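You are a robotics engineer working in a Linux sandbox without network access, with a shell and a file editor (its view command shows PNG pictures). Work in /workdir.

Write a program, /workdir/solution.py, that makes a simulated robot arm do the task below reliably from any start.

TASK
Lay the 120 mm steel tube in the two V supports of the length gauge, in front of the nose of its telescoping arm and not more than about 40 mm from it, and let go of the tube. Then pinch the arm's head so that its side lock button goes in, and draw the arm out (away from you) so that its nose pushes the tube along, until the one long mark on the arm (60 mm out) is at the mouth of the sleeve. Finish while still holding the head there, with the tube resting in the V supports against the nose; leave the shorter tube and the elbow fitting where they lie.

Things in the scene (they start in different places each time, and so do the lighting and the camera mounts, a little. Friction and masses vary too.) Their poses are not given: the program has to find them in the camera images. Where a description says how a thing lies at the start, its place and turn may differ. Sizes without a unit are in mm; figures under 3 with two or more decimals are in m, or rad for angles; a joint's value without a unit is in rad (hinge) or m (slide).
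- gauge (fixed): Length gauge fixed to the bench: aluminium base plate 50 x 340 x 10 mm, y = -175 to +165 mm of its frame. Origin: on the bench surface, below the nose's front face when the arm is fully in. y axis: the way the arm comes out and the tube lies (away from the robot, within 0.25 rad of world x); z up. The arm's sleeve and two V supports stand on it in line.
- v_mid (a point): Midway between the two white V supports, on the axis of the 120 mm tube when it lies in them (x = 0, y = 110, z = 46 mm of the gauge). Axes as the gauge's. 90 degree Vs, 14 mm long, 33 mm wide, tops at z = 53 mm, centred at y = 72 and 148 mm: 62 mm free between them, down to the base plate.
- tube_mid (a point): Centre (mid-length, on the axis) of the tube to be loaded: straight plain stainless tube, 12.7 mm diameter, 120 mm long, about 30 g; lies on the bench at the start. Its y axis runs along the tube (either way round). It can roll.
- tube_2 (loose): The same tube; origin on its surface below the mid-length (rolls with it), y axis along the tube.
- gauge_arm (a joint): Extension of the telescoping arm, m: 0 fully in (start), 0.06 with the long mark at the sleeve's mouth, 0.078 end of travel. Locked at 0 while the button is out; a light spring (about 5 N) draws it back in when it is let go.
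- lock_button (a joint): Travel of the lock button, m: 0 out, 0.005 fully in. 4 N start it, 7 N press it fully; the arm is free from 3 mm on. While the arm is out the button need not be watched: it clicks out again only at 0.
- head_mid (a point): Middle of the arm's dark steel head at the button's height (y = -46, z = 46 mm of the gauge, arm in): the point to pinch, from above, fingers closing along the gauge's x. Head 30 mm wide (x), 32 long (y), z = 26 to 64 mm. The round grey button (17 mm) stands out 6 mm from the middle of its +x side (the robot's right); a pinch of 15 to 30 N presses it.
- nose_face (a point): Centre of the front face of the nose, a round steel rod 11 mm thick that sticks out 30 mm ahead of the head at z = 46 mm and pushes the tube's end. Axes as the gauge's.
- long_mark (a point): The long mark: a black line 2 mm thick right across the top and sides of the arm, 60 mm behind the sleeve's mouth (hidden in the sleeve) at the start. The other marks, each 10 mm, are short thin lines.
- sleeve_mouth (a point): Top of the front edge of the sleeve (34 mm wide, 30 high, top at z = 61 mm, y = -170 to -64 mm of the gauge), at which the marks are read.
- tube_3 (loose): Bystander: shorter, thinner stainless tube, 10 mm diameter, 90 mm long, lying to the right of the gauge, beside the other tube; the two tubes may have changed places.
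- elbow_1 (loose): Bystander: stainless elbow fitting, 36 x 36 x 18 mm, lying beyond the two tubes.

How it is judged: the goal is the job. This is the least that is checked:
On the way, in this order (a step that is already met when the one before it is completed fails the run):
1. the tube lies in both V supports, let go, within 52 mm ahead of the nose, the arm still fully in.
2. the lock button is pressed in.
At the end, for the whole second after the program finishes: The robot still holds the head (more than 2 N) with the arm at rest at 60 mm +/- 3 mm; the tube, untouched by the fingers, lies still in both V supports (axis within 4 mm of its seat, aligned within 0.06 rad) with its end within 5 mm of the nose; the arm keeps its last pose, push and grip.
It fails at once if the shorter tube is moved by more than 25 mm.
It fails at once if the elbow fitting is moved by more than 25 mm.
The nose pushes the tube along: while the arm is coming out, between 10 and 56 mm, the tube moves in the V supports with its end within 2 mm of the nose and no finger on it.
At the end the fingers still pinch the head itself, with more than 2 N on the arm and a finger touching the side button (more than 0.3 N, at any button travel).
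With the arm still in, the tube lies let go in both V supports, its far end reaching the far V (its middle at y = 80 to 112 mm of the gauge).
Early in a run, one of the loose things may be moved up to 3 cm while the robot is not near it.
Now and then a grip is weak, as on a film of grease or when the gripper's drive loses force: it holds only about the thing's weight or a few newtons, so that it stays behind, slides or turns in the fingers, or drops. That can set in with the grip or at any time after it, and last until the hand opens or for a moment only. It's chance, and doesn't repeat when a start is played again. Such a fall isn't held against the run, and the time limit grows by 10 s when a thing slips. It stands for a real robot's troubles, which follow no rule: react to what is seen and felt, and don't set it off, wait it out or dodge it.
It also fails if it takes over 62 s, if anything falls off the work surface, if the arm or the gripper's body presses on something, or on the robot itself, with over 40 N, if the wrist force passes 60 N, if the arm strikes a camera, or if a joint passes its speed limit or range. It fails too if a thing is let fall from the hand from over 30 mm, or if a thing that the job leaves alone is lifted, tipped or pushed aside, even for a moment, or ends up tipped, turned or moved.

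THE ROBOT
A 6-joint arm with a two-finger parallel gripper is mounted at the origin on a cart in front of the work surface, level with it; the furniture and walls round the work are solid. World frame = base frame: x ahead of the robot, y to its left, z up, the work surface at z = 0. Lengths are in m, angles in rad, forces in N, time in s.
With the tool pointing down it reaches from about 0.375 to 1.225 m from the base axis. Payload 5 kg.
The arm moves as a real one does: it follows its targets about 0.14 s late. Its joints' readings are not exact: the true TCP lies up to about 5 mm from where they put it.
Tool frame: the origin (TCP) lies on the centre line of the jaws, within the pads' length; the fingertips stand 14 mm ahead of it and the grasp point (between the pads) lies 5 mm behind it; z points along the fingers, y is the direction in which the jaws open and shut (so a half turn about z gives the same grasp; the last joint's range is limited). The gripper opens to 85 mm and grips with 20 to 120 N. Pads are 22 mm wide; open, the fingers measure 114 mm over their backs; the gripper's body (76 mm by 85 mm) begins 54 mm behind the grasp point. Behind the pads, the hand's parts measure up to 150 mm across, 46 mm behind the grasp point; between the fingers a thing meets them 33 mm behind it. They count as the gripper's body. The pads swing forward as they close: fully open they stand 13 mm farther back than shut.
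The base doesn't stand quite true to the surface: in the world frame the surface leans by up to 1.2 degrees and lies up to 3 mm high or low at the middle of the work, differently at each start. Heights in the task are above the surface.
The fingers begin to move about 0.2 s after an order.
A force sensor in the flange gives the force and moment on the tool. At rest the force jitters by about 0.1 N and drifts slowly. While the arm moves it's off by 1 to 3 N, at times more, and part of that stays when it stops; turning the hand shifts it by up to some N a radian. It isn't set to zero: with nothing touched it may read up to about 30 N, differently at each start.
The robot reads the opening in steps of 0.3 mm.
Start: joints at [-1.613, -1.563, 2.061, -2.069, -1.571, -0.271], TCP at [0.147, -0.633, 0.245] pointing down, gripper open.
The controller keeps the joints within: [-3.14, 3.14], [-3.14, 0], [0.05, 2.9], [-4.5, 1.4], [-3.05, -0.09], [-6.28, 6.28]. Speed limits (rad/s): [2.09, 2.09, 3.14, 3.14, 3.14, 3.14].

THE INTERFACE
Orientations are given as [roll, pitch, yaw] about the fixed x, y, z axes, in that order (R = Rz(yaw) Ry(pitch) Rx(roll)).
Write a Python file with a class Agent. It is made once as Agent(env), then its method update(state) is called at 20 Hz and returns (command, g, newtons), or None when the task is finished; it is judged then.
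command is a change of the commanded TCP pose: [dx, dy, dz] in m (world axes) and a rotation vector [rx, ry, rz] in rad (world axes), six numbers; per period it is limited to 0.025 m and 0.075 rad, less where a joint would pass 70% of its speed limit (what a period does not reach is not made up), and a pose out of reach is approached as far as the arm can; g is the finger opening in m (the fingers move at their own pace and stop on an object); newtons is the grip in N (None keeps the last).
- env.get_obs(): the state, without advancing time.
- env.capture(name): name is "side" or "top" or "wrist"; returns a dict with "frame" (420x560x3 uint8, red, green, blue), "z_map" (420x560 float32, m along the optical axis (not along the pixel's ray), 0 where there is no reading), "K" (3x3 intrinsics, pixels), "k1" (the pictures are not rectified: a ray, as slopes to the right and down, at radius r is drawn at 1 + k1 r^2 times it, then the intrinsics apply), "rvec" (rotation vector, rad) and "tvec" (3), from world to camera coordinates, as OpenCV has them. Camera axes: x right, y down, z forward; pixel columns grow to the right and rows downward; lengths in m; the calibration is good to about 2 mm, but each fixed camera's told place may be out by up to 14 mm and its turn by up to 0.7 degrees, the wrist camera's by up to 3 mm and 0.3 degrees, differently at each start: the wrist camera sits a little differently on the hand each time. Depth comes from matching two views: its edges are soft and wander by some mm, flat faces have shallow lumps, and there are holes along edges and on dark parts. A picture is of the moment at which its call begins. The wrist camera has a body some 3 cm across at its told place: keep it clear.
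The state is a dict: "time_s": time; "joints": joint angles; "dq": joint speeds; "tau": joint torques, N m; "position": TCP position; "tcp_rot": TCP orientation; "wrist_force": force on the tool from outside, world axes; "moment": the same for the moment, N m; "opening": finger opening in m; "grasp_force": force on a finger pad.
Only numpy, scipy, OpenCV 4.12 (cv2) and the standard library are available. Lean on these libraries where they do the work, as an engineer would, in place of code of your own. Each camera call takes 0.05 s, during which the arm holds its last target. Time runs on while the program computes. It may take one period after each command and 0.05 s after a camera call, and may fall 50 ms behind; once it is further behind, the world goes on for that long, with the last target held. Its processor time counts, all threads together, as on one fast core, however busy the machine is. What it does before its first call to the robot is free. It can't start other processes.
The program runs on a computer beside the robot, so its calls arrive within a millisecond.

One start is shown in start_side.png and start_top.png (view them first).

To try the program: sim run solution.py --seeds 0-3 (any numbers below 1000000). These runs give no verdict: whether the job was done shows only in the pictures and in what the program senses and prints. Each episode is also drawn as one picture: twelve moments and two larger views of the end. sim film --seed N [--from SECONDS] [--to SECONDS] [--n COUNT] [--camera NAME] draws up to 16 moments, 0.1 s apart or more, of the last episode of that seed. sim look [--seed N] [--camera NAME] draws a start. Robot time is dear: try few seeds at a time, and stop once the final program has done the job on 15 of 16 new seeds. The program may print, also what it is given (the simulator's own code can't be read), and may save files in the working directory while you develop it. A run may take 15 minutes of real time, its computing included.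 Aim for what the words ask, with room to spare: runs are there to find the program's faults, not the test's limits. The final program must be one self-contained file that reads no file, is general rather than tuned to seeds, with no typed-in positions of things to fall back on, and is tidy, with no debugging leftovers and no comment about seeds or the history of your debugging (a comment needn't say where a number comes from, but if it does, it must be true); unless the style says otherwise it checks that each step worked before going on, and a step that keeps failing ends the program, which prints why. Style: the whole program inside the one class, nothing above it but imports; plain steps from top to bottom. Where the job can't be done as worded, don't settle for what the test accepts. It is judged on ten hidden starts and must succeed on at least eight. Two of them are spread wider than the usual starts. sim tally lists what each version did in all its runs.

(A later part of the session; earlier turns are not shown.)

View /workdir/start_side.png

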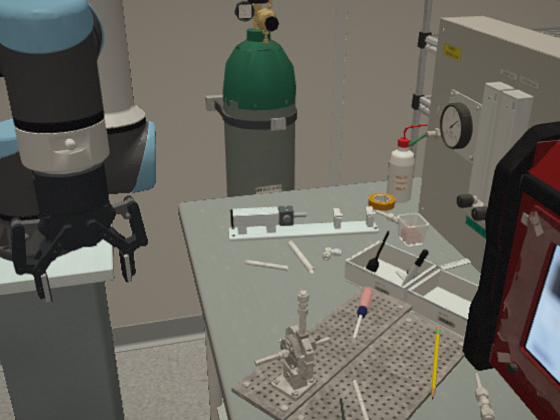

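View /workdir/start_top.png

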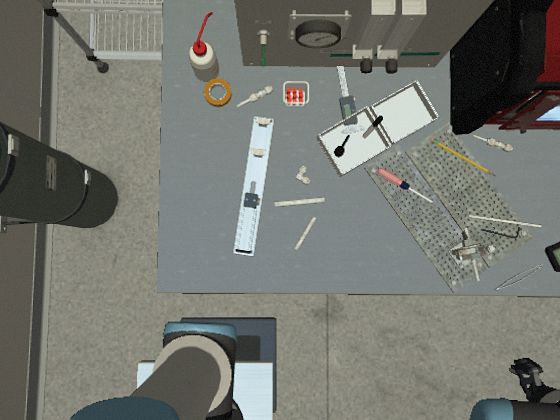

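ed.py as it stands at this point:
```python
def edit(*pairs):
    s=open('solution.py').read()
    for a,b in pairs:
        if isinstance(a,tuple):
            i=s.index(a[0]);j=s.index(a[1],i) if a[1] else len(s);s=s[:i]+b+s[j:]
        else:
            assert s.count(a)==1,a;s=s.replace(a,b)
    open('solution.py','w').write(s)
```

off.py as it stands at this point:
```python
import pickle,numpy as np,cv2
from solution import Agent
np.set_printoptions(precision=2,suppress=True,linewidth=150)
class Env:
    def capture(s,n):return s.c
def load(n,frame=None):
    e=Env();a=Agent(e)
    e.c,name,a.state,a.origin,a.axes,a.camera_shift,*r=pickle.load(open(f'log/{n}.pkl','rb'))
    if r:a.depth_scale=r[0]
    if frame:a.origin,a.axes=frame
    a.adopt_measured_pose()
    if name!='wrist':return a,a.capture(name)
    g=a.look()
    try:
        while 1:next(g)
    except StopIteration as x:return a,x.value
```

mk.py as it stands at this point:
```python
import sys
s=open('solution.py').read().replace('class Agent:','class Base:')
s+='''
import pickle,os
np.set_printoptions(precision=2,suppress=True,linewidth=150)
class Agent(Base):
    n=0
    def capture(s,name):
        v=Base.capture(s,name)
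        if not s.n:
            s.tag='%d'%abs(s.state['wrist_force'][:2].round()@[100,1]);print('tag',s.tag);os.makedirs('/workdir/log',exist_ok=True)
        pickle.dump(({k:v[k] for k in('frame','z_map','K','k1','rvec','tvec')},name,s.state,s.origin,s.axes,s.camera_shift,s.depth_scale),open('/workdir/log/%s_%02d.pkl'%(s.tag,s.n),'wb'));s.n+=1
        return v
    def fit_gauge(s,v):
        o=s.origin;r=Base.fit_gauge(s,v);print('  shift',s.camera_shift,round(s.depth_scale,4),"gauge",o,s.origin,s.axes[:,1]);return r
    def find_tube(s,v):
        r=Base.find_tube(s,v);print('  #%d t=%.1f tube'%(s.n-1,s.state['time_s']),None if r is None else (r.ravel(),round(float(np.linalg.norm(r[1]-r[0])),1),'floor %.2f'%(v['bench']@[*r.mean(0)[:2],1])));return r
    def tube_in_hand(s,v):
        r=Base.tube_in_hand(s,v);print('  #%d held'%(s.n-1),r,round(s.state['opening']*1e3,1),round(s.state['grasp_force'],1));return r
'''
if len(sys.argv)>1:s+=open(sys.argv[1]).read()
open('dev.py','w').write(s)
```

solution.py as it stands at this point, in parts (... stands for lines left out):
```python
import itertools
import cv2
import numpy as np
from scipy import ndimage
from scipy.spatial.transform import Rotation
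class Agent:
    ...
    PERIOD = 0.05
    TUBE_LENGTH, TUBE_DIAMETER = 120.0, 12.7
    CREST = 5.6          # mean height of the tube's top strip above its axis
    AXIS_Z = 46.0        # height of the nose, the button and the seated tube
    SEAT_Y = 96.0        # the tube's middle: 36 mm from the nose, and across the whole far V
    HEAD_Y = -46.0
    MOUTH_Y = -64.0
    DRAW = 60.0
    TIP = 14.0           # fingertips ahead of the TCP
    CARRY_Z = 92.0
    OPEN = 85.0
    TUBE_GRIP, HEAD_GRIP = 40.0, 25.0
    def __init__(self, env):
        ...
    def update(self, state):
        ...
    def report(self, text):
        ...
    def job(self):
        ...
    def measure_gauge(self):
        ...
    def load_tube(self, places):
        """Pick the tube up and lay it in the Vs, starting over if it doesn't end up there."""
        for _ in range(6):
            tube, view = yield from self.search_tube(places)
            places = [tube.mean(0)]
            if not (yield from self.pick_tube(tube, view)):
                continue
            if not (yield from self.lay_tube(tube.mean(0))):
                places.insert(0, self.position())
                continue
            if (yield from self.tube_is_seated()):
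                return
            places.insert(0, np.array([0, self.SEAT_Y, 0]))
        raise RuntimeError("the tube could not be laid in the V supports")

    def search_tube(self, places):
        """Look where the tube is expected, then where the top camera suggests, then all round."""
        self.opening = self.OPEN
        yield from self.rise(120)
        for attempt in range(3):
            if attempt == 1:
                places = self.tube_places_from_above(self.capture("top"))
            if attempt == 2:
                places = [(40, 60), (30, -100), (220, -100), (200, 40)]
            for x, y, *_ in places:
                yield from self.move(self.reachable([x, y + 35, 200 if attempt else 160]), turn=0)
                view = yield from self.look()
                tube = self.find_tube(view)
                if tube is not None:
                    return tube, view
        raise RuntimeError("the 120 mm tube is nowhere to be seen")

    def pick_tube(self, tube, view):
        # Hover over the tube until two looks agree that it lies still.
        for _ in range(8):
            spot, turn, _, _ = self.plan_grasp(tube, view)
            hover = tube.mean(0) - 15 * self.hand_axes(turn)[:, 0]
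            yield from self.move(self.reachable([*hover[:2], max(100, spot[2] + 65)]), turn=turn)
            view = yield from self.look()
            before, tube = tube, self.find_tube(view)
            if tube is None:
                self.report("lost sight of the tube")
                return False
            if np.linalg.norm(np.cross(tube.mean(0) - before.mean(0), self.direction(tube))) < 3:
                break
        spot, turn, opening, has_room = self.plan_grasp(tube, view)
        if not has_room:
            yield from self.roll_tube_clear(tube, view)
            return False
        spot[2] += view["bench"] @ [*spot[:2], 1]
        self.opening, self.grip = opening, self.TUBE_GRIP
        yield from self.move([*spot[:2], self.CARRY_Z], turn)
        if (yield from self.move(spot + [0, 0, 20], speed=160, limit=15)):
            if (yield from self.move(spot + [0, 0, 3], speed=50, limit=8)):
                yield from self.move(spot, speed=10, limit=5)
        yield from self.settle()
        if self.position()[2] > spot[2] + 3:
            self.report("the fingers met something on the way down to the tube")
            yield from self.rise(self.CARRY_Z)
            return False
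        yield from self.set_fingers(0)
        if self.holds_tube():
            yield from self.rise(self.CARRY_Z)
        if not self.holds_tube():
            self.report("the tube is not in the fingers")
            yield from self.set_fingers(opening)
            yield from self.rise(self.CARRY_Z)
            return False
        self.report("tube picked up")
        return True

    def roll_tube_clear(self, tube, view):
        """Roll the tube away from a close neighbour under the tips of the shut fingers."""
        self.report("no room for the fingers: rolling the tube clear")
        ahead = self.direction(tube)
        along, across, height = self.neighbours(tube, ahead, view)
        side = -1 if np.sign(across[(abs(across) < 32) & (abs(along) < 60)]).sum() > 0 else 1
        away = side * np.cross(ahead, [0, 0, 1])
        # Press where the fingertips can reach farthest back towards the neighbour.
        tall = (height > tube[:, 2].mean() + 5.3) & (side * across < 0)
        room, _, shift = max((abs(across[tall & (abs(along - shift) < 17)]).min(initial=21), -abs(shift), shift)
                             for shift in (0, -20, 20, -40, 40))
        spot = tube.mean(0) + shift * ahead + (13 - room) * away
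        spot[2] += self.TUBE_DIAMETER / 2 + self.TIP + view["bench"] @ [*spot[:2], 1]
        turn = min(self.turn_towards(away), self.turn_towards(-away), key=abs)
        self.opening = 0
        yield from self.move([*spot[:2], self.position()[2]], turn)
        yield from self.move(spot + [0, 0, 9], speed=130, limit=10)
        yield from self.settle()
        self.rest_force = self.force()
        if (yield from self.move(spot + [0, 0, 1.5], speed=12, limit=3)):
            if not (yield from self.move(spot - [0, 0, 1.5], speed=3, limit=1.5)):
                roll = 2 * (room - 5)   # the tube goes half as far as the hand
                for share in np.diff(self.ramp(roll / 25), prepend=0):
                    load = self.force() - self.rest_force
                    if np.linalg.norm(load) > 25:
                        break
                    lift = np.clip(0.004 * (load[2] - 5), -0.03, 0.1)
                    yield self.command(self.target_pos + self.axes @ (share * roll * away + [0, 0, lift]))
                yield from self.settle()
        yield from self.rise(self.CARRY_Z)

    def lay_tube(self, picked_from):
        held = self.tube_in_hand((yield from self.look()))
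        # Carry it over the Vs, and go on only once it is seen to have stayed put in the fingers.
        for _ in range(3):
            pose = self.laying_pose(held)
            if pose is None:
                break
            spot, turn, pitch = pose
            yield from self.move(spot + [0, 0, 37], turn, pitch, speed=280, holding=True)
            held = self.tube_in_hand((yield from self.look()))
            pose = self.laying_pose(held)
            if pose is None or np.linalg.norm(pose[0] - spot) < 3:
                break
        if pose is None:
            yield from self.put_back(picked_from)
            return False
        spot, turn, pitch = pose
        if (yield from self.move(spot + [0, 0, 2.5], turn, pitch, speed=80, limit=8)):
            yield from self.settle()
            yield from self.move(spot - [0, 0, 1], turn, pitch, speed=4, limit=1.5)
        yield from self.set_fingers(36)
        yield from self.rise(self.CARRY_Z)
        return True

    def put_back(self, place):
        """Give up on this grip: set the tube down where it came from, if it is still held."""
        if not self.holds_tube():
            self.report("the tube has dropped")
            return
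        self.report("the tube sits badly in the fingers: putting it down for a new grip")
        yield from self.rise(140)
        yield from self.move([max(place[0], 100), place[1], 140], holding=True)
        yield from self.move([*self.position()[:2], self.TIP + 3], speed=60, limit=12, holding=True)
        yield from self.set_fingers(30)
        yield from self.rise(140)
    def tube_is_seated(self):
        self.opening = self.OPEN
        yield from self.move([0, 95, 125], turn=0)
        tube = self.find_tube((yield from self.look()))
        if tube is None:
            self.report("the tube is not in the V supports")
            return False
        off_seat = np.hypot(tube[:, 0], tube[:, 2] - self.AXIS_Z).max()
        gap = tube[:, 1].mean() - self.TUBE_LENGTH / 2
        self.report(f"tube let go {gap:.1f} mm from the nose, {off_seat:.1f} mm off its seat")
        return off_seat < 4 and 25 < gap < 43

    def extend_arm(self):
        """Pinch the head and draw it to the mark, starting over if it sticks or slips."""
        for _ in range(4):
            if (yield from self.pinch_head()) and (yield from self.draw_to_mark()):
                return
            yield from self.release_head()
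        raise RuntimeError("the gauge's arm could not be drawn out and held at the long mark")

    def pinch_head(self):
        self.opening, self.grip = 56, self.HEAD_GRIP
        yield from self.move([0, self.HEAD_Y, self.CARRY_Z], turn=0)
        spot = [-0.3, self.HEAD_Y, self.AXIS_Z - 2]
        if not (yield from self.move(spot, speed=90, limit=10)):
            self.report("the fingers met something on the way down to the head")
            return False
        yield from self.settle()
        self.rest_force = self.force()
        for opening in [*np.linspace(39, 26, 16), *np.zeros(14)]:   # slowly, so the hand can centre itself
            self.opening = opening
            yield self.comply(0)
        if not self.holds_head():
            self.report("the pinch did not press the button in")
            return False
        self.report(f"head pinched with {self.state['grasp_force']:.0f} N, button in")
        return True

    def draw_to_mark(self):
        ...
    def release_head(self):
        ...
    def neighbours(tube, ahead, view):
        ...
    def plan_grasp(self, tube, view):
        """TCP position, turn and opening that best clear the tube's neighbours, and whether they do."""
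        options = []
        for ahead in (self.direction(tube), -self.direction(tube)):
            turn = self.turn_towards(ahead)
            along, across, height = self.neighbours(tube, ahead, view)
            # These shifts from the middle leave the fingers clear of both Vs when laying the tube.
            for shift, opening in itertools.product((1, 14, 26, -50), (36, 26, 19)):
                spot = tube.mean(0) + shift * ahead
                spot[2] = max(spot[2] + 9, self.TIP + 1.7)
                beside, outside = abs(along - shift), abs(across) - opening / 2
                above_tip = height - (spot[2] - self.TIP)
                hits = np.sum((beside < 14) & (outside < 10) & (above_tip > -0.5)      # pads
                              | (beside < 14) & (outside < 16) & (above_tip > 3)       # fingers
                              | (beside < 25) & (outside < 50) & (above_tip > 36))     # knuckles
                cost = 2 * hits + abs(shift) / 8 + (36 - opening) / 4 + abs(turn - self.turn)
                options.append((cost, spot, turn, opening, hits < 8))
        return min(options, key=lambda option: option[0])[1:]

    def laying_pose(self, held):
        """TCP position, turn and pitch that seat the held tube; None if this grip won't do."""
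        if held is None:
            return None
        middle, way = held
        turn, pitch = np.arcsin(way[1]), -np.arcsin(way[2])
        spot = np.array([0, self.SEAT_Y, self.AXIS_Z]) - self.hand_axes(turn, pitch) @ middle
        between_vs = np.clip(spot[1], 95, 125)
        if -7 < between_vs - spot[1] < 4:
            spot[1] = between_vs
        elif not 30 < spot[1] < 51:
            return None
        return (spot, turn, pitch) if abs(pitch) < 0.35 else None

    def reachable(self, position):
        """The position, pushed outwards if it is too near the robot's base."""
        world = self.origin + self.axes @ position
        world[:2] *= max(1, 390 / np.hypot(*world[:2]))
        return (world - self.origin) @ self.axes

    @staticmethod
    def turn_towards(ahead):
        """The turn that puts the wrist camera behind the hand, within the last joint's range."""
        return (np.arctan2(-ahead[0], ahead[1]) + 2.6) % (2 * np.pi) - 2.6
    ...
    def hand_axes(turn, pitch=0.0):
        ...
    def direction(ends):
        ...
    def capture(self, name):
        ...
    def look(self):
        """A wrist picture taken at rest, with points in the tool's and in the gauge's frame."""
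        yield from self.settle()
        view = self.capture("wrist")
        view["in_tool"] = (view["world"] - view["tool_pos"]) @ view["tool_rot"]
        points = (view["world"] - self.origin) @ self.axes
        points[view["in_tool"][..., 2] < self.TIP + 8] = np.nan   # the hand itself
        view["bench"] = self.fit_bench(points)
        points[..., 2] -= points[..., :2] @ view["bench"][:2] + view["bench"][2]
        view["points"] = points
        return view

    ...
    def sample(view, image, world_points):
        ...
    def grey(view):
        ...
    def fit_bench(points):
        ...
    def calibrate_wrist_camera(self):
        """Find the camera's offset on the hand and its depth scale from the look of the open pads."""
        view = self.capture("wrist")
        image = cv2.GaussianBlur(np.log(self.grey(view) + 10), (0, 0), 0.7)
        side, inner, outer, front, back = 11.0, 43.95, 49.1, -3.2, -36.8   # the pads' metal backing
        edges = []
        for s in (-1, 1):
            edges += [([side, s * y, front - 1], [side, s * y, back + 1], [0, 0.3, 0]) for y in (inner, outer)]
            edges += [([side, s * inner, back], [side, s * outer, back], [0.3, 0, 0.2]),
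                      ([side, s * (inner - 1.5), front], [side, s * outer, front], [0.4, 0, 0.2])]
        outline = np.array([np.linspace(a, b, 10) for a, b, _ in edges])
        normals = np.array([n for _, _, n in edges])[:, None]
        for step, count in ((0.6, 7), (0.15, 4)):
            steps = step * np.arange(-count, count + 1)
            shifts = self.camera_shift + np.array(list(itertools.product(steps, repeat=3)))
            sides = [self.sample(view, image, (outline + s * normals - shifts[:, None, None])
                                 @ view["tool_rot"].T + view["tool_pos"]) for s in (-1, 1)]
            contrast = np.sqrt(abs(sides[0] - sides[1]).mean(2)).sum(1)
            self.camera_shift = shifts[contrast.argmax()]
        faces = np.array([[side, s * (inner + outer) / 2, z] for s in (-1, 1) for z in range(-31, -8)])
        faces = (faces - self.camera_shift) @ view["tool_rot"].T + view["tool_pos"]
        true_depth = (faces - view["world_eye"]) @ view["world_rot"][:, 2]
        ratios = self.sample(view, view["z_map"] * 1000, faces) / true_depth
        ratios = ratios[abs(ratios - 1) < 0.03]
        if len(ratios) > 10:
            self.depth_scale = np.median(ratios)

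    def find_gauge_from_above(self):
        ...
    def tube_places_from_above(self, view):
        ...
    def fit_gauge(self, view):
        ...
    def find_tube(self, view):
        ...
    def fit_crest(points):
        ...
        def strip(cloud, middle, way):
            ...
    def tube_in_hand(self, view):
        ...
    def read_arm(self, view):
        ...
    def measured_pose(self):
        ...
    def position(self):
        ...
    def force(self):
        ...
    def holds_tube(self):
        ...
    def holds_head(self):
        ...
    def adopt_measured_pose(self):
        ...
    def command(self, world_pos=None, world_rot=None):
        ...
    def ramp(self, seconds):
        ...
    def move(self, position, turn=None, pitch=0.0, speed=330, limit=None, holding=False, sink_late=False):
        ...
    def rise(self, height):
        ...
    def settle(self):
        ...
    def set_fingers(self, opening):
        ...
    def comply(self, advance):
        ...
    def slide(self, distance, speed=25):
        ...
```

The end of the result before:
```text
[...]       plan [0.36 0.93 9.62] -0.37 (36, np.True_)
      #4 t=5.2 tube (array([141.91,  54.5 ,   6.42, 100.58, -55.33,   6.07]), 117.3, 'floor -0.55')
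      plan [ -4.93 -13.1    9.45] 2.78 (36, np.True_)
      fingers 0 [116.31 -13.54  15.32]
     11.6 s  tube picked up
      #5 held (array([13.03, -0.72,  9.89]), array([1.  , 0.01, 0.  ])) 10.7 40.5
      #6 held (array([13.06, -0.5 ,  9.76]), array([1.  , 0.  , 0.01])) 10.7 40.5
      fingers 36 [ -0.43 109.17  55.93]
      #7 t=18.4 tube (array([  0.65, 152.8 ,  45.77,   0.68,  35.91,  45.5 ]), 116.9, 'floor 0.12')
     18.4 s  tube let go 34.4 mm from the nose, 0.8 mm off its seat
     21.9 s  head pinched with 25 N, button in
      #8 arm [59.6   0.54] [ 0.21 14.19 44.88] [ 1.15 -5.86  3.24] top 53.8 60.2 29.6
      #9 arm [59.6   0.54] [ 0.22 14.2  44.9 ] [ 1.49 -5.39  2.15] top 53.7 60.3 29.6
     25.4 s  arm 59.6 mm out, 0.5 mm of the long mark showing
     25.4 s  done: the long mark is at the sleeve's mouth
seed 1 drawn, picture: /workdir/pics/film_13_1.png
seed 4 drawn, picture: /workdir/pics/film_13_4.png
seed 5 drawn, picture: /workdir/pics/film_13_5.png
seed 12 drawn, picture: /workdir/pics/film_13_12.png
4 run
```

```bash
cd /workdir; cat > e3.py <<'E'
from ed import edit
edit(
('''        points[view["in_tool"][..., 2] < self.TIP + 8] = np.nan   # the hand itself
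''','''        hand = (view["in_tool"][..., 2] < self.TIP + 8).astype(np.uint8)
        points[cv2.dilate(hand, np.ones((15, 15), np.uint8)) > 0] = np.nan   # with its soft edges
'''),
("((0.6, 7), (0.15, 4))","((0.6, 9), (0.15, 4))"),
)
E
grep -q "with its soft edges" solution.py || python3 e3.py
python3 -c "
from off import *
for n in '106_03 1902_03 1902_04 381_04 721_04 185_04 185_05 185_06 721_07 381_07 1902_07'.split():
    a,v=load(n);r=a.find_tube(v);p=a.plan_grasp(r,v);print(n,np.linalg.norm(r[1]-r[0]).round(1),p[0]-r.mean(0),p[1:])
"
cp x2.txt x3.txt; cat >> x3.txt <<'E'
    t0=None
    def report(s,t):
        Base.report(s,t)
        if s.t0 is None and t.startswith({'816':'tube picked','106':'tube picked','800':'head pinched','1902':'tube picked'}[s.tag]):s.t0=s.state['time_s']
    def command(s,*a):
        c,g,n=Base.command(s,*a)
        if s.t0 is not None:
            d=s.state['time_s']-s.t0-{'816':1.1,'106':1.65,'800':2.0,'1902':-0.0}[s.tag]
            if 0<d<0.4:g=0.037 if s.tag=='800' else 0.018
        return c,g,n
E
python3 mk.py x3.txt; sim run dev.py --seeds 0,2,3,4 | grep -v "  F "
```

```text
106_03 116.5 [0.7  0.71 9.6 ] (np.float64(-0.7795006831371911), 36, np.True_)
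1902_03 116.5 [-0.95  0.31  9.55] (np.float64(1.2524435336204789), 36, np.True_)
1902_04 118.6 [-0.95  0.32  9.58] (np.float64(1.2481387340284624), 36, np.True_)
381_04 116.7 [0.84 0.54 9.5 ] (np.float64(-1.0002420296345027), 36, np.True_)
721_04 117.3 [0.35 0.94 9.45] (np.float64(-0.35989563008341907), 36, np.True_)
185_04 117.8 [-27.27  41.91   9.63] (np.float64(-2.5647337373655326), 19, np.False_)
185_05 116.8 [-14.06  21.87   9.5 ] (np.float64(0.5715463418121862), 36, np.True_)
185_06 116.7 [-0.54  0.84  9.65] (np.float64(0.5729213137395877), 26, np.True_)
721_07 116.9 [-0.  1.  9.] (np.float64(0.0003167930742815628), 36, np.True_)
381_07 116.0 [0. 1. 9.] (np.float64(-0.0001570512935655799), 36, np.True_)
1902_07 117.4 [0. 1. 9.] (np.float64(-0.001166332300809092), 36, np.True_)
seed 0: stopped at 62.00 s: out of time (62.0 s, 0.22 s of it while the program computed)
  peaks (forces smoothed over 0.04 s; joint_speed as a share of its limit): {'wrist_N': 5.79, 'joint_speed': 0.49}
  printed:
    tag 816
      shift [ 0.  -1.8  0.6] 1.0022 gauge [544.  44.   0.] [531.76  43.11   4.13] [ 0.97 -0.24 -0.  ]
      3.5 s  gauge measured
      #3 t=5.7 tube (array([563.67, -68.61,   6.16, 455.21, -26.72,   6.26]), 116.3, 'floor -2.50')
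      plan [-0.93  0.36  9.49] 1.2 (36, np.True_)
      #4 t=7.5 tube (array([564.39, -67.9 ,   6.23, 453.48, -24.95,   6.28]), 118.9, 'floor -2.53')
      plan [-0.93  0.36  9.44] 1.2 (36, np.True_)
      fingers 0 [507.99 -46.08  13.32]
     11.0 s  tube picked up
      #5 held (array([ 0.69, -0.38,  8.99]), array([ 1.  , -0.01,  0.01])) 11.0 40.6
      #6 held None 0.0 0.0
     13.0 s  the tube has dropped
      #7 t=14.6 tube None
      #8 t=16.1 tube None
      #10 t=18.3 tube (array([  81.76, -146.87,    6.2 ,   30.87,  -42.64,    6.04]), 116.0, 'floor -0.91')
      plan [ 21.94 -44.93   9.58] 0.45 (19, np.False_)
      #11 t=19.4 tube (array([  82.05, -148.07,    6.06,   30.45,  -41.2 ,    6.18]), 118.7, 'floor -0.85')
      plan [ 21.74 -45.02   9.58] 0.45 (19, np.False_)
     19.4 s  no room for the fingers: rolling the tube clear
      #12 t=28.7 tube (array([  98.49, -139.77,    6.25,   47.07,  -34.08,    5.97]), 117.5, 'floor -0.89')
      plan [ 21.87 -44.96   9.59] 0.45 (36, np.True_)
      #13 t=29.9 tube (array([  98.84, -140.05,    6.15,   46.83,  -33.13,    6.28]), 118.9, 'floor -0.94')
      plan [ 21.87 -44.96   9.49] 0.45 (36, np.True_)
      fingers 0 [  94.7  -131.56   14.76]
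     33.7 s  tube picked up
      #14 held None 10.7 40.8
     34.1 s  the tube sits badly in the fingers: putting it down for a new grip
      fingers 30 [  97.4  -108.91   18.56]
      #15 t=40.0 tube (array([ 101.42, -116.43,    6.1 ,   48.53,  -11.29,    6.12]), 117.7, 'floor -1.24')
      plan [ 22.47 -44.67   9.59] 0.47 (36, np.True_)
      #16 t=41.2 tube (array([ 102.12, -116.93,    6.07,   49.14,  -11.3 ,    6.28]), 118.2, 'floor -0.79')
      plan [ 22.42 -44.69   9.52] 0.46 (36, np.True_)
      fingers 0 [  98.05 -108.81   14.9 ]
     45.1 s  tube picked up
      #17 held None 10.7 40.7
     45.5 s  the tube sits badly in the fingers: putting it down for a new grip
      fingers 30 [ 99.06 -86.    18.6 ]
      #18 t=51.4 tube (array([102.94, -93.17,   6.31,  49.38,  11.26,   6.16]), 117.4, 'floor -1.11')
      plan [ 22.82 -44.49   9.47] 0.47 (36, np.True_)
      #19 t=52.6 tube (array([103.8 , -93.96,   6.09,  49.51,  12.08,   6.18]), 119.1, 'floor -0.68')
      plan [ 22.79 -44.51   9.57] 0.47 (36, np.True_)
      fingers 0 [ 99.44 -85.46  14.99]
     56.4 s  tube picked up
      #20 held None 10.7 40.7
     56.7 s  the tube sits badly in the fingers: putting it down for a new grip
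      fingers 30 [ 99.73 -62.87  18.58]
seed 2: ran (42.89 s, 0.24 s of it while the program computed)
  peaks (forces smoothed over 0.04 s; joint_speed as a share of its limit): {'wrist_N': 12.17, 'joint_speed': 0.47}
  printed:
    tag 106
      shift [ 0.75 -1.05 -0.15] 0.9968 gauge [584.  32.   0.] [566.67  31.53   1.73] [ 0.98 -0.2  -0.  ]
      3.5 s  gauge measured
      #3 t=5.5 tube (array([420.81,  -8.87,   6.07, 337.79, -92.39,   6.21]), 117.8, 'floor 0.59')
      plan [0.7  0.71 9.56] -0.78 (36, np.True_)
      #4 t=6.9 tube (array([421.  ,  -8.35,   6.17, 338.39, -91.17,   6.21]), 117.0, 'floor 0.43')
      plan [0.71 0.71 9.51] -0.78 (36, np.True_)
      fingers 0 [380.4  -49.06  16.28]
     10.3 s  tube picked up
      #5 held (array([ 0.35, -0.43,  9.3 ]), array([1.  , 0.  , 0.01])) 11.0 40.5
      #6 held None 0.0 0.0
     12.8 s  the tube has dropped
      #7 t=13.9 tube (array([ 30.46, 130.44,  16.21,   4.87,  16.93,  16.27]), 116.4, 'floor 0.42')
      plan [ 5.72 25.36  8.99] -0.22 (19, np.False_)
      #8 t=14.8 tube (array([ 30.6 , 130.81,  16.12,   5.21,  16.3 ,  16.18]), 117.3, 'floor 0.25')
      plan [ 5.63 25.38  8.99] -0.22 (19, np.False_)
     14.8 s  no room for the fingers: rolling the tube clear
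      #9 t=24.3 tube (array([202.32,  90.21,   5.8 , 178.16, -24.48,   6.43]), 117.2, 'floor 0.36')
      plan [0.21 0.98 9.59] -0.21 (36, np.True_)
      #10 t=25.6 tube (array([208.43,  95.85,   6.28, 182.56, -24.36,   6.29]), 123.0, 'floor 0.34')
      plan [0.21 0.98 9.42] -0.21 (36, np.True_)
      #11 t=25.9 tube (array([208.18,  96.9 ,   6.06, 182.26, -25.34,   6.22]), 125.0, 'floor 0.37')
      plan [0.21 0.98 9.56] -0.21 (36, np.True_)
      fingers 0 [195.43  36.74  16.23]
     29.3 s  tube picked up
      #12 held (array([ 3.22, -0.28,  9.35]), array([ 1.  , -0.  ,  0.01])) 10.7 40.6
      #13 held (array([ 3.08, -0.54,  9.41]), array([1.  , 0.01, 0.  ])) 10.7 40.6
      fingers 36 [-0.52 99.24 55.54]
      #14 t=34.6 tube (array([ -0.43,  36.7 ,  45.7 ,  -0.32, 154.39,  45.74]), 117.7, 'floor 0.24')
     34.6 s  tube let go 35.5 mm from the nose, 0.5 mm off its seat
     38.1 s  head pinched with 24 N, button in
      #15 arm [59.1   0.51] [-0.23 14.08 44.84] [-1.21 -5.78  3.81] top 54.1 60.6 29.6
      #16 arm [59.1   0.51] [-0.24 14.08 44.84] [-1.42 -5.02  2.62] top 54.1 60.6 29.6
     41.5 s  arm 59.1 mm out, 0.5 mm of the long mark showing
     41.5 s  done: the long mark is at the sleeve's mouth
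seed 3: ran (31.97 s, 0.23 s of it while the program computed)
  peaks (forces smoothed over 0.04 s; joint_speed as a share of its limit): {'wrist_N': 15.82, 'joint_speed': 0.45}
  printed:
    tag 800
      shift [-1.8 -0.9  0.9] 1.0051 gauge [572.  40.   0.] [567.75  51.22  -0.92] [1.   0.04 0.02]
      3.5 s  gauge measured
      #3 t=5.4 tube (array([ 359.44, -189.59,    6.23,  241.34, -201.43,    6.38]), 118.7, 'floor -1.47')
      plan [1.   0.1  9.39] -1.47 (36, np.True_)
      #4 t=7.4 tube (array([ 359.89, -189.27,    6.29,  242.22, -201.06,    6.2 ]), 118.3, 'floor -1.38')
      plan [1.   0.1  9.45] -1.47 (36, np.True_)
      fingers 0 [ 302.03 -195.08   14.36]
     10.9 s  tube picked up
      #5 held (array([ 1.44, -0.54,  8.97]), array([ 1.,  0., -0.])) 11.0 40.3
      #6 held (array([ 1.5 , -0.62,  8.95]), array([1., 0., 0.])) 11.0 40.3
      fingers 36 [-0.51 97.6  55.45]
      #7 t=17.0 tube (array([  0.09, 154.35,  45.76,   0.1 ,  37.35,  45.87]), 117.0, 'floor 0.36')
     17.0 s  tube let go 35.8 mm from the nose, 0.3 mm off its seat
     20.5 s  head pinched with 24 N, button in
     22.8 s  the arm stuck, or the grip on its head gave way
      #8 arm [7.8  0.12] [-0.31  6.34 44.89] [ 0.14  0.06 -0.39] top 63.9 61.0 36.9
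      fingers 56 [-0.31  6.34 44.89]
     27.2 s  head pinched with 24 N, button in
      #9 arm [61.    0.48] [-0.29 14.12 44.83] [ 0.61 -5.61  3.35] top 54.5 61.1 29.9
      #10 arm [61.    0.48] [-0.29 14.12 44.84] [ 0.4  -5.05  2.64] top 54.5 61.1 29.6
     30.6 s  arm 61.0 mm out, 0.5 mm of the long mark showing
     30.6 s  done: the long mark is at the sleeve's mouth
seed 4: ran (31.52 s, 0.22 s of it while the program computed)
  peaks (forces smoothed over 0.04 s; joint_speed as a share of its limit): {'wrist_N': 12.56, 'joint_speed': 0.5}
  printed:
    tag 1902
      shift [-2.1  -0.75 -2.55] 1.009 gauge [568. -68.   0.] [574.56 -71.43   1.95] [ 0.98 -0.21 -0.01]
      3.2 s  gauge measured
      #3 t=4.5 tube (array([233.24,   0.44,   6.17, 122.34,  37.3 ,   6.04]), 116.9, 'floor -0.28')
      plan [-0.95  0.32  9.59] 1.25 (36, np.True_)
      #4 t=6.3 tube (array([234.37,   0.98,   6.05, 122.3 ,  38.79,   6.15]), 118.3, 'floor -0.33')
      plan [-0.95  0.32  9.6 ] 1.25 (36, np.True_)
      fingers 0 [177.39  20.19  15.52]
      9.8 s  tube picked up
      #5 held None 18.0 0.0
     10.2 s  the tube has dropped
      #6 t=12.3 tube (array([232.22,   1.48,   6.27, 120.81,  38.07,   6.03]), 117.3, 'floor -0.11')
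      plan [-0.95  0.31  9.55] 1.25 (36, np.True_)
      #7 t=14.1 tube (array([233.05,   1.72,   6.08, 120.63,  39.19,   6.24]), 118.5, 'floor -0.33')
      plan [-0.95  0.32  9.54] 1.25 (36, np.True_)
      fingers 0 [175.89  20.76  15.53]
     17.6 s  tube picked up
      #8 held (array([ 0.23, -0.21,  9.61]), array([ 1., -0.,  0.])) 11.0 40.6
      #9 held (array([ 0.31, -0.06,  9.51]), array([ 1.  , -0.01,  0.01])) 11.0 40.6
      fingers 36 [ 0.05 96.47 55.83]
      #10 t=23.3 tube (array([  0.78,  36.55,  45.69,   0.88, 153.17,  45.54]), 116.6, 'floor 0.21')
     23.3 s  tube let go 34.9 mm from the nose, 1.0 mm off its seat
     26.8 s  head pinched with 25 N, button in
      #11 arm [58.5   0.44] [ 0.28 14.15 44.78] [ 1.77 -6.26  2.95] top 54.1 60.6 29.6
      #12 arm [58.5   0.45] [ 0.29 14.15 44.78] [ 1.92 -6.04  2.19] top 54.1 60.6 29.6
     30.2 s  arm 58.5 mm out, 0.4 mm of the long mark showing
     30.2 s  done: the long mark is at the sleeve's mouth
seed 0 drawn, picture: /workdir/pics/film_17_0.png
seed 2 drawn, picture: /workdir/pics/film_17_2.png
seed 3 drawn, picture: /workdir/pics/film_17_3.png
seed 4 drawn, picture: /workdir/pics/film_17_4.png
4 run
```

```bash
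cd /workdir; cat > e4.py <<'E'
from ed import edit
edit(
(("        for _ in range(6):\n            tube, view","        raise RuntimeError(\"the tube could"),'''        for _ in range(7):
            tube, view = yield from self.search_tube(places)
            if self.is_seated(tube):
                self.report(f"tube lies in both Vs, {self.gap_to_nose(tube):.0f} mm from the nose")
                return
            places = [tube.mean(0)]
            picked_at = yield from self.pick_tube(tube, view)
            if picked_at is not None:
                yield from self.lay_tube(picked_at)
                places.insert(0, self.position())
'''),
("[x, y + 35, 200 if attempt else 160]","[x, min(y + 35, 105), 200 if attempt else 150]"),
(("    def pick_tube","    def roll_tube_clear"),'''    def pick_tube(self, tube, view):
        """Grasp and lift the tube. Gives the grasp's position and turn, or None if it isn't held."""
        # Hover over the tube until two looks agree that it lies still.
        for _ in range(12):
            seen_at = self.state["time_s"]
            spot, turn, _, has_room = self.plan_grasp(tube, view)
            turn = turn if has_room else self.turn
            hover = tube.mean(0) - 15 * self.hand_axes(turn)[:, 0]
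            yield from self.move(self.reachable([*hover[:2], max(100, spot[2] + 65)]), turn)
            view = yield from self.look()
            before, tube = tube, self.find_tube(view)
            if tube is None:
                self.report("lost sight of the tube")
                return None
            rolled = np.linalg.norm(np.cross(tube.mean(0) - before.mean(0), self.direction(tube)))
            if rolled < 0.5 + 1.5 * (self.state["time_s"] - seen_at):
                break
        else:
            self.report("the tube is still rolling")
            return None
        spot, turn, opening, has_room = self.plan_grasp(tube, view)
        if not has_room:
            yield from self.roll_tube_clear(tube, view)
            return None
        spot[2] += view["bench"] @ [*spot[:2], 1]
        self.opening, self.grip = opening, self.TUBE_GRIP
        yield from self.move([*spot[:2], self.CARRY_Z], turn)
        for above, speed, limit in ((20, 160, 15), (3, 50, 8), (0, 10, 5)):
            if not (yield from self.move(spot + [0, 0, above], speed=speed, limit=limit)):
                break
        yield from self.settle()
        if self.position()[2] > spot[2] + 3:
            self.report("the fingers met something on the way down to the tube")
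            return None
        yield from self.set_fingers(0)
        if self.holds_tube():
            yield from self.rise(self.CARRY_Z)
        if not self.holds_tube():
            self.report("the tube is not in the fingers")
            yield from self.set_fingers(opening)
            return None
        self.report("tube picked up")
        return spot, turn

'''),
('''        self.opening = self.OPEN
        yield from self.rise(120)
''','''        yield from self.rise(110)
        self.opening = self.OPEN
'''),
('''                yield from self.settle()
        yield from self.rise(self.CARRY_Z)
''','''                yield from self.settle()
'''),
('''    def lay_tube(self, picked_from):
''','''    def lay_tube(self, picked_at):
        """Lower the held tube until it touches the Vs, and let go."""
'''),
('''            yield from self.put_back(picked_from)
            return False
''','''            yield from self.put_back(*picked_at)
            return
'''),
(("        yield from self.set_fingers(36)","    def extend_arm"),'''        yield from self.set_fingers(36)

    def put_back(self, spot, turn):
        """Give up on this grip: set the tube down where it was picked, if it is still held."""
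        if not self.holds_tube():
            self.report("the tube has dropped")
            return
        self.report("the tube sits badly in the fingers: putting it down for a new grip")
        yield from self.rise(140)
        yield from self.move([*spot[:2], 140], turn, holding=True)
        yield from self.move(spot + [0, 0, 60], speed=150, limit=12, holding=True)
        yield from self.move(spot + [0, 0, 1], speed=35, limit=15, holding=True)
        yield from self.set_fingers(22)

'''),
("(1, 14, 26, -50)","(1, 14, 26, 48)"),
("(beside < 25) & (outside < 50) & (above_tip > 36)","(beside < 23) & (outside < 50) & (above_tip > 43)"),
(("        turn, pitch = np.arcsin","    def reachable"),'''        turn, pitch = np.arcsin(way[1]), -np.arcsin(way[2])
        if abs(pitch) > 0.35:
            return None
        # The fingers go between the Vs or, holding the tube by its end, between the nose and the near V.
        for half_turn, lowest, highest in ((0, 95, 125), (np.pi, 30, 49)):
            spot = [0, self.SEAT_Y, self.AXIS_Z] - self.hand_axes(turn + half_turn, pitch) @ middle
            nudge = np.clip(spot[1], lowest, highest) - spot[1]
            if -7 < nudge < 4:
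                return spot + [0, nudge, 0], turn + half_turn, pitch
        return None

    def gap_to_nose(self, tube):
        return tube[:, 1].mean() - self.TUBE_LENGTH / 2

    def is_seated(self, tube):
        off_seat = np.hypot(tube[:, 0], tube[:, 2] - self.AXIS_Z).max()
        return off_seat < 3.5 and 26 < self.gap_to_nose(tube) < 41

'''),
('''    def pinch_head(self):
        self.opening, self.grip = 56, self.HEAD_GRIP
''','''    def pinch_head(self):
        """Close the fingers on the head from above. True if the opening shows the button is in."""
        self.opening, self.grip = 56, self.HEAD_GRIP
'''),
)
E
python3 e4.py
cp x2.txt x3.txt; cat >> x3.txt <<'E'
    t0=None
    def report(s,t):
        Base.report(s,t)
        if s.t0 is None and t.startswith('tube picked'):s.t0=s.state['time_s']
    def command(s,*a):
        c,g,n=Base.command(s,*a)
        if s.t0 is not None:
            d=s.state['time_s']-s.t0-{'816':1.1,'106':1.65,'800':99,'1902':99}[s.tag]
            if 0<d<0.4:g=0.018
        return c,g,n
    def plan_grasp(s,t,v):
        r=Base.plan_grasp(s,t,v)
        if s.tag=='800':r[0][:2]=(t.mean(0)-48*s.hand_axes(r[1])[:,0])[:2]
        print('  plan',r[0]-t.mean(0),round(r[1],2),r[2:]);return r
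    def move(s,p,turn=None,pitch=0.,**k):
        if s.tag=='1902' and s.t0 is None and p[2]<60:pitch=.18;p=np.array(p)+[0,0,1.7]
        return Base.move(s,p,turn,pitch,**k)
E
python3 mk.py x3.txt; sim run dev.py --seeds 0,2,3,4 | grep -v "  F "
```

```text
seed 0: ran (51.06 s, 0.16 s of it while the program computed)
  peaks (forces smoothed over 0.04 s; joint_speed as a share of its limit): {'wrist_N': 15.6, 'joint_speed': 0.49}
  printed:
    tag 816
      shift [ 0.  -1.8  0.6] 1.0022 gauge [544.  44.   0.] [531.93  43.02   4.15] [ 0.97 -0.24 -0.01]
      3.4 s  gauge measured
      #3 t=5.7 tube (array([564.22, -68.89,   6.33, 454.25, -26.17,   6.18]), 118.0, 'floor -2.46')
      plan [-0.93  0.36  9.45] 1.2 (36, np.True_)
      #4 t=7.5 tube (array([564.1 , -67.95,   6.21, 454.52, -25.03,   6.24]), 117.7, 'floor -2.49')
      plan [-0.93  0.36  9.47] 1.2 (36, np.True_)
      fingers 0 [508.37 -46.14  13.36]
     11.0 s  tube picked up
      #5 held (array([ 0.02, -0.63, 11.99]), array([ 1.  , -0.  ,  0.02])) 10.7 43.2
      #6 held None 0.0 0.0
     12.9 s  the tube has dropped
      #7 t=14.4 tube None
      #8 t=15.8 tube None
      #10 t=18.0 tube (array([  82.16, -147.9 ,    6.38,   31.06,  -44.43,    5.96]), 115.4, 'floor -0.95')
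      plan [ 21.25 -43.04   9.53] 3.6 (19, np.False_)
      #11 t=19.0 tube (array([  81.69, -148.48,    6.25,   29.83,  -42.7 ,    6.31]), 117.8, 'floor -0.96')
      plan [ 21.13 -43.1    9.42] 3.6 (19, np.False_)
     19.0 s  no room for the fingers: rolling the tube clear
      #12 t=27.8 tube (array([  99.97, -139.22,    6.17,   48.59,  -34.14,    6.14]), 117.0, 'floor -0.93')
      plan [ 11.42 -23.36   9.55] 3.6 (26, np.True_)
      #13 t=31.5 tube (array([  97.59, -141.46,    6.21,   45.47,  -35.53,    6.27]), 118.1, 'floor -1.20')
      plan [ 11.48 -23.33   9.46] 3.6 (26, np.True_)
      fingers 0 [  83.01 -111.83   14.6 ]
     35.1 s  tube picked up
      #14 held (array([25.17, -0.52,  9.32]), array([1., 0., 0.])) 10.7 40.4
      #15 held (array([25.52, -0.44,  9.35]), array([1., 0., 0.])) 10.7 40.4
      fingers 36 [ -0.56 121.64  55.99]
      #16 t=42.8 tube (array([  0.09, 153.65,  45.88,  -0.31,  36.18,  45.89]), 117.5, 'floor 0.33')
     42.8 s  tube lies in both Vs, 35 mm from the nose
     46.3 s  head pinched with 24 N, button in
      #17 arm [59.4  0.5] [-0.8  14.1  44.81] [-1.55 -5.92  3.55] top 54.4 61.0 29.9
      #18 arm [59.5  0.5] [-0.8  14.11 44.81] [-1.57 -5.26  2.13] top 54.5 61.0 29.9
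     49.7 s  arm 59.5 mm out, 0.5 mm of the long mark showing
     49.7 s  done: the long mark is at the sleeve's mouth
seed 2: ran (46.33 s, 0.23 s of it while the program computed)
  peaks (forces smoothed over 0.04 s; joint_speed as a share of its limit): {'wrist_N': 12.58, 'joint_speed': 0.47}
  printed:
    tag 106
      shift [ 0.75 -1.05 -0.15] 0.9968 gauge [584.  32.   0.] [566.55  31.48   1.74] [ 0.98 -0.2  -0.  ]
      3.5 s  gauge measured
      #3 t=5.5 tube (array([420.86,  -9.73,   6.22, 337.98, -92.31,   6.28]), 117.0, 'floor 0.59')
      plan [0.71 0.71 9.45] -0.79 (36, np.True_)
      #4 t=6.9 tube (array([421.12,  -8.73,   6.21, 337.81, -91.73,   6.23]), 117.6, 'floor 0.43')
      plan [0.71 0.71 9.48] -0.79 (36, np.True_)
      fingers 0 [380.17 -49.54  16.28]
     10.3 s  tube picked up
      #5 held (array([ 0.25, -0.51,  9.42]), array([1., 0., 0.])) 11.0 40.5
      #6 held None 0.0 0.0
     12.8 s  the tube has dropped
      #7 t=13.9 tube (array([ 24.42, 135.96,  16.04,  10.72,  20.96,  16.07]), 115.8, 'floor 0.32')
      plan [ 3.08 25.82  8.99] -0.12 (19, np.False_)
      #8 t=14.7 tube (array([ 24.91, 138.17,  16.19,  10.89,  21.2 ,  16.23]), 117.8, 'floor 0.22')
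      plan [ 3.09 25.82  8.99] -0.12 (19, np.False_)
     14.7 s  no room for the fingers: rolling the tube clear
      #9 t=23.8 tube (array([200.66, 133.59,   5.91, 198.21,  15.88,   6.16]), 117.7, 'floor 0.28')
      plan [ -0.54 -25.99   9.67] 3.12 (36, np.True_)
      #10 t=27.2 tube (array([202.62, 134.07,   6.21, 201.01,  16.78,   6.23]), 117.3, 'floor 0.43')
      plan [ -0.19 -14.     9.48] 3.13 (36, np.True_)
      fingers 0 [201.63  61.41  16.29]
     30.6 s  tube picked up
      #11 held (array([13.06, -0.41,  9.41]), array([1., 0., 0.])) 11.0 40.1
      #12 held (array([13.02, -0.27,  9.28]), array([1., 0., 0.])) 11.0 40.1
      fingers 36 [ -0.36 109.12  55.5 ]
      #13 t=38.0 tube (array([ -0.44,  36.7 ,  45.73,  -0.27, 152.56,  45.52]), 115.9, 'floor 0.32')
     38.0 s  tube lies in both Vs, 35 mm from the nose
     41.6 s  head pinched with 24 N, button in
      #14 arm [59.2   0.52] [-0.3  14.09 44.85] [-1.45 -5.92  3.72] top 54.1 60.6 29.6
      #15 arm [59.2   0.51] [-0.29 14.09 44.86] [-1.44 -5.26  2.68] top 54.1 60.6 29.6
     45.0 s  arm 59.2 mm out, 0.5 mm of the long mark showing
     45.0 s  done: the long mark is at the sleeve's mouth
seed 3: ran (30.8 s, 0.25 s of it while the program computed)
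  peaks (forces smoothed over 0.04 s; joint_speed as a share of its limit): {'wrist_N': 17.61, 'joint_speed': 0.45}
  printed:
    tag 800
      shift [-1.8 -0.9  0.9] 1.0051 gauge [572.  40.   0.] [567.68  51.05  -0.9 ] [1.   0.04 0.02]
      3.5 s  gauge measured
      #3 t=5.5 tube (array([ 358.69, -190.31,    6.15,  241.64, -201.75,    6.28]), 117.6, 'floor -1.45')
      plan [47.77  4.67  9.48] -1.47 (36, np.True_)
      #4 t=7.5 tube (array([ 358.99, -189.81,    6.41,  242.29, -201.17,    6.21]), 117.3, 'floor -1.38')
      plan [47.77  4.65  9.39] -1.47 (36, np.True_)
      fingers 0 [ 348.4  -190.85   14.26]
     11.2 s  tube picked up
      #5 held (array([47.4 , -0.34,  8.93]), array([ 1.  ,  0.01, -0.  ])) 11.0 40.9
      #6 held (array([47.38, -0.22,  8.95]), array([ 1.,  0., -0.])) 11.0 40.9
      fingers 36 [ 0.3  48.65 55.44]
      #7 t=22.6 tube (array([ -0.07,  38.03,  45.68,   0.2 , 155.16,  45.92]), 117.1, 'floor 0.26')
     22.6 s  tube lies in both Vs, 37 mm from the nose
     26.1 s  head pinched with 24 N, button in
      #8 arm [61.    0.49] [-0.45 14.14 44.85] [ 1.19 -5.7   3.1 ] top 54.5 61.1 29.6
      #9 arm [61.    0.49] [-0.45 14.15 44.85] [ 1.13 -5.32  2.33] top 54.5 61.0 29.6
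     29.4 s  arm 61.0 mm out, 0.5 mm of the long mark showing
     29.4 s  done: the long mark is at the sleeve's mouth
seed 4: ran (24.15 s, 0.2 s of it while the program computed)
  peaks (forces smoothed over 0.04 s; joint_speed as a share of its limit): {'wrist_N': 13.29, 'joint_speed': 0.5}
  printed:
    tag 1902
      shift [-2.1  -0.75 -2.55] 1.009 gauge [568. -68.   0.] [574.34 -71.44   1.98] [ 0.98 -0.2  -0.01]
      3.2 s  gauge measured
      #3 t=4.5 tube (array([233.56,   0.26,   6.47, 122.16,  37.21,   6.02]), 117.4, 'floor -0.29')
      plan [-0.95  0.31  9.46] 1.25 (36, np.True_)
      #4 t=6.3 tube (array([233.86,   0.9 ,   6.16, 121.87,  38.8 ,   6.08]), 118.2, 'floor -0.30')
      plan [-0.95  0.32  9.58] 1.24 (36, np.True_)
      fingers 0 [176.91  20.16  17.22]
      9.7 s  tube picked up
      #5 held (array([ 2.17, -0.24, 11.18]), array([ 0.98, -0.01, -0.18])) 10.7 40.3
      #6 held (array([ 2.18, -0.53, 11.29]), array([ 0.98, -0.  , -0.18])) 10.7 40.4
      fingers 36 [-0.45 96.21 57.97]
      #7 t=15.5 tube (array([  1.2 , 154.05,  45.54,   0.75,  36.69,  45.71]), 117.4, 'floor 0.31')
     15.5 s  tube lies in both Vs, 35 mm from the nose
     19.1 s  head pinched with 24 N, button in
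      #8 arm [58.5   0.36] [ 0.23 14.14 44.82] [ 1.9  -6.23  3.12] top 54.1 60.6 29.9
      #9 arm [58.9   0.64] [ 0.23 14.5  44.8 ] [ 1.42 -6.3   2.54] top 54.1 60.6 29.9
      #10 arm [58.9   0.68] [ 0.24 14.52 44.81] [ 1.77 -6.23  2.3 ] top 54.0 60.6 29.9
     22.8 s  arm 58.9 mm out, 0.7 mm of the long mark showing
     22.8 s  done: the long mark is at the sleeve's mouth
seed 0 drawn, picture: /workdir/pics/film_21_0.png
seed 2 drawn, picture: /workdir/pics/film_21_2.png
seed 3 drawn, picture: /workdir/pics/film_21_3.png
seed 4 drawn, picture: /workdir/pics/film_21_4.png
4 run
```

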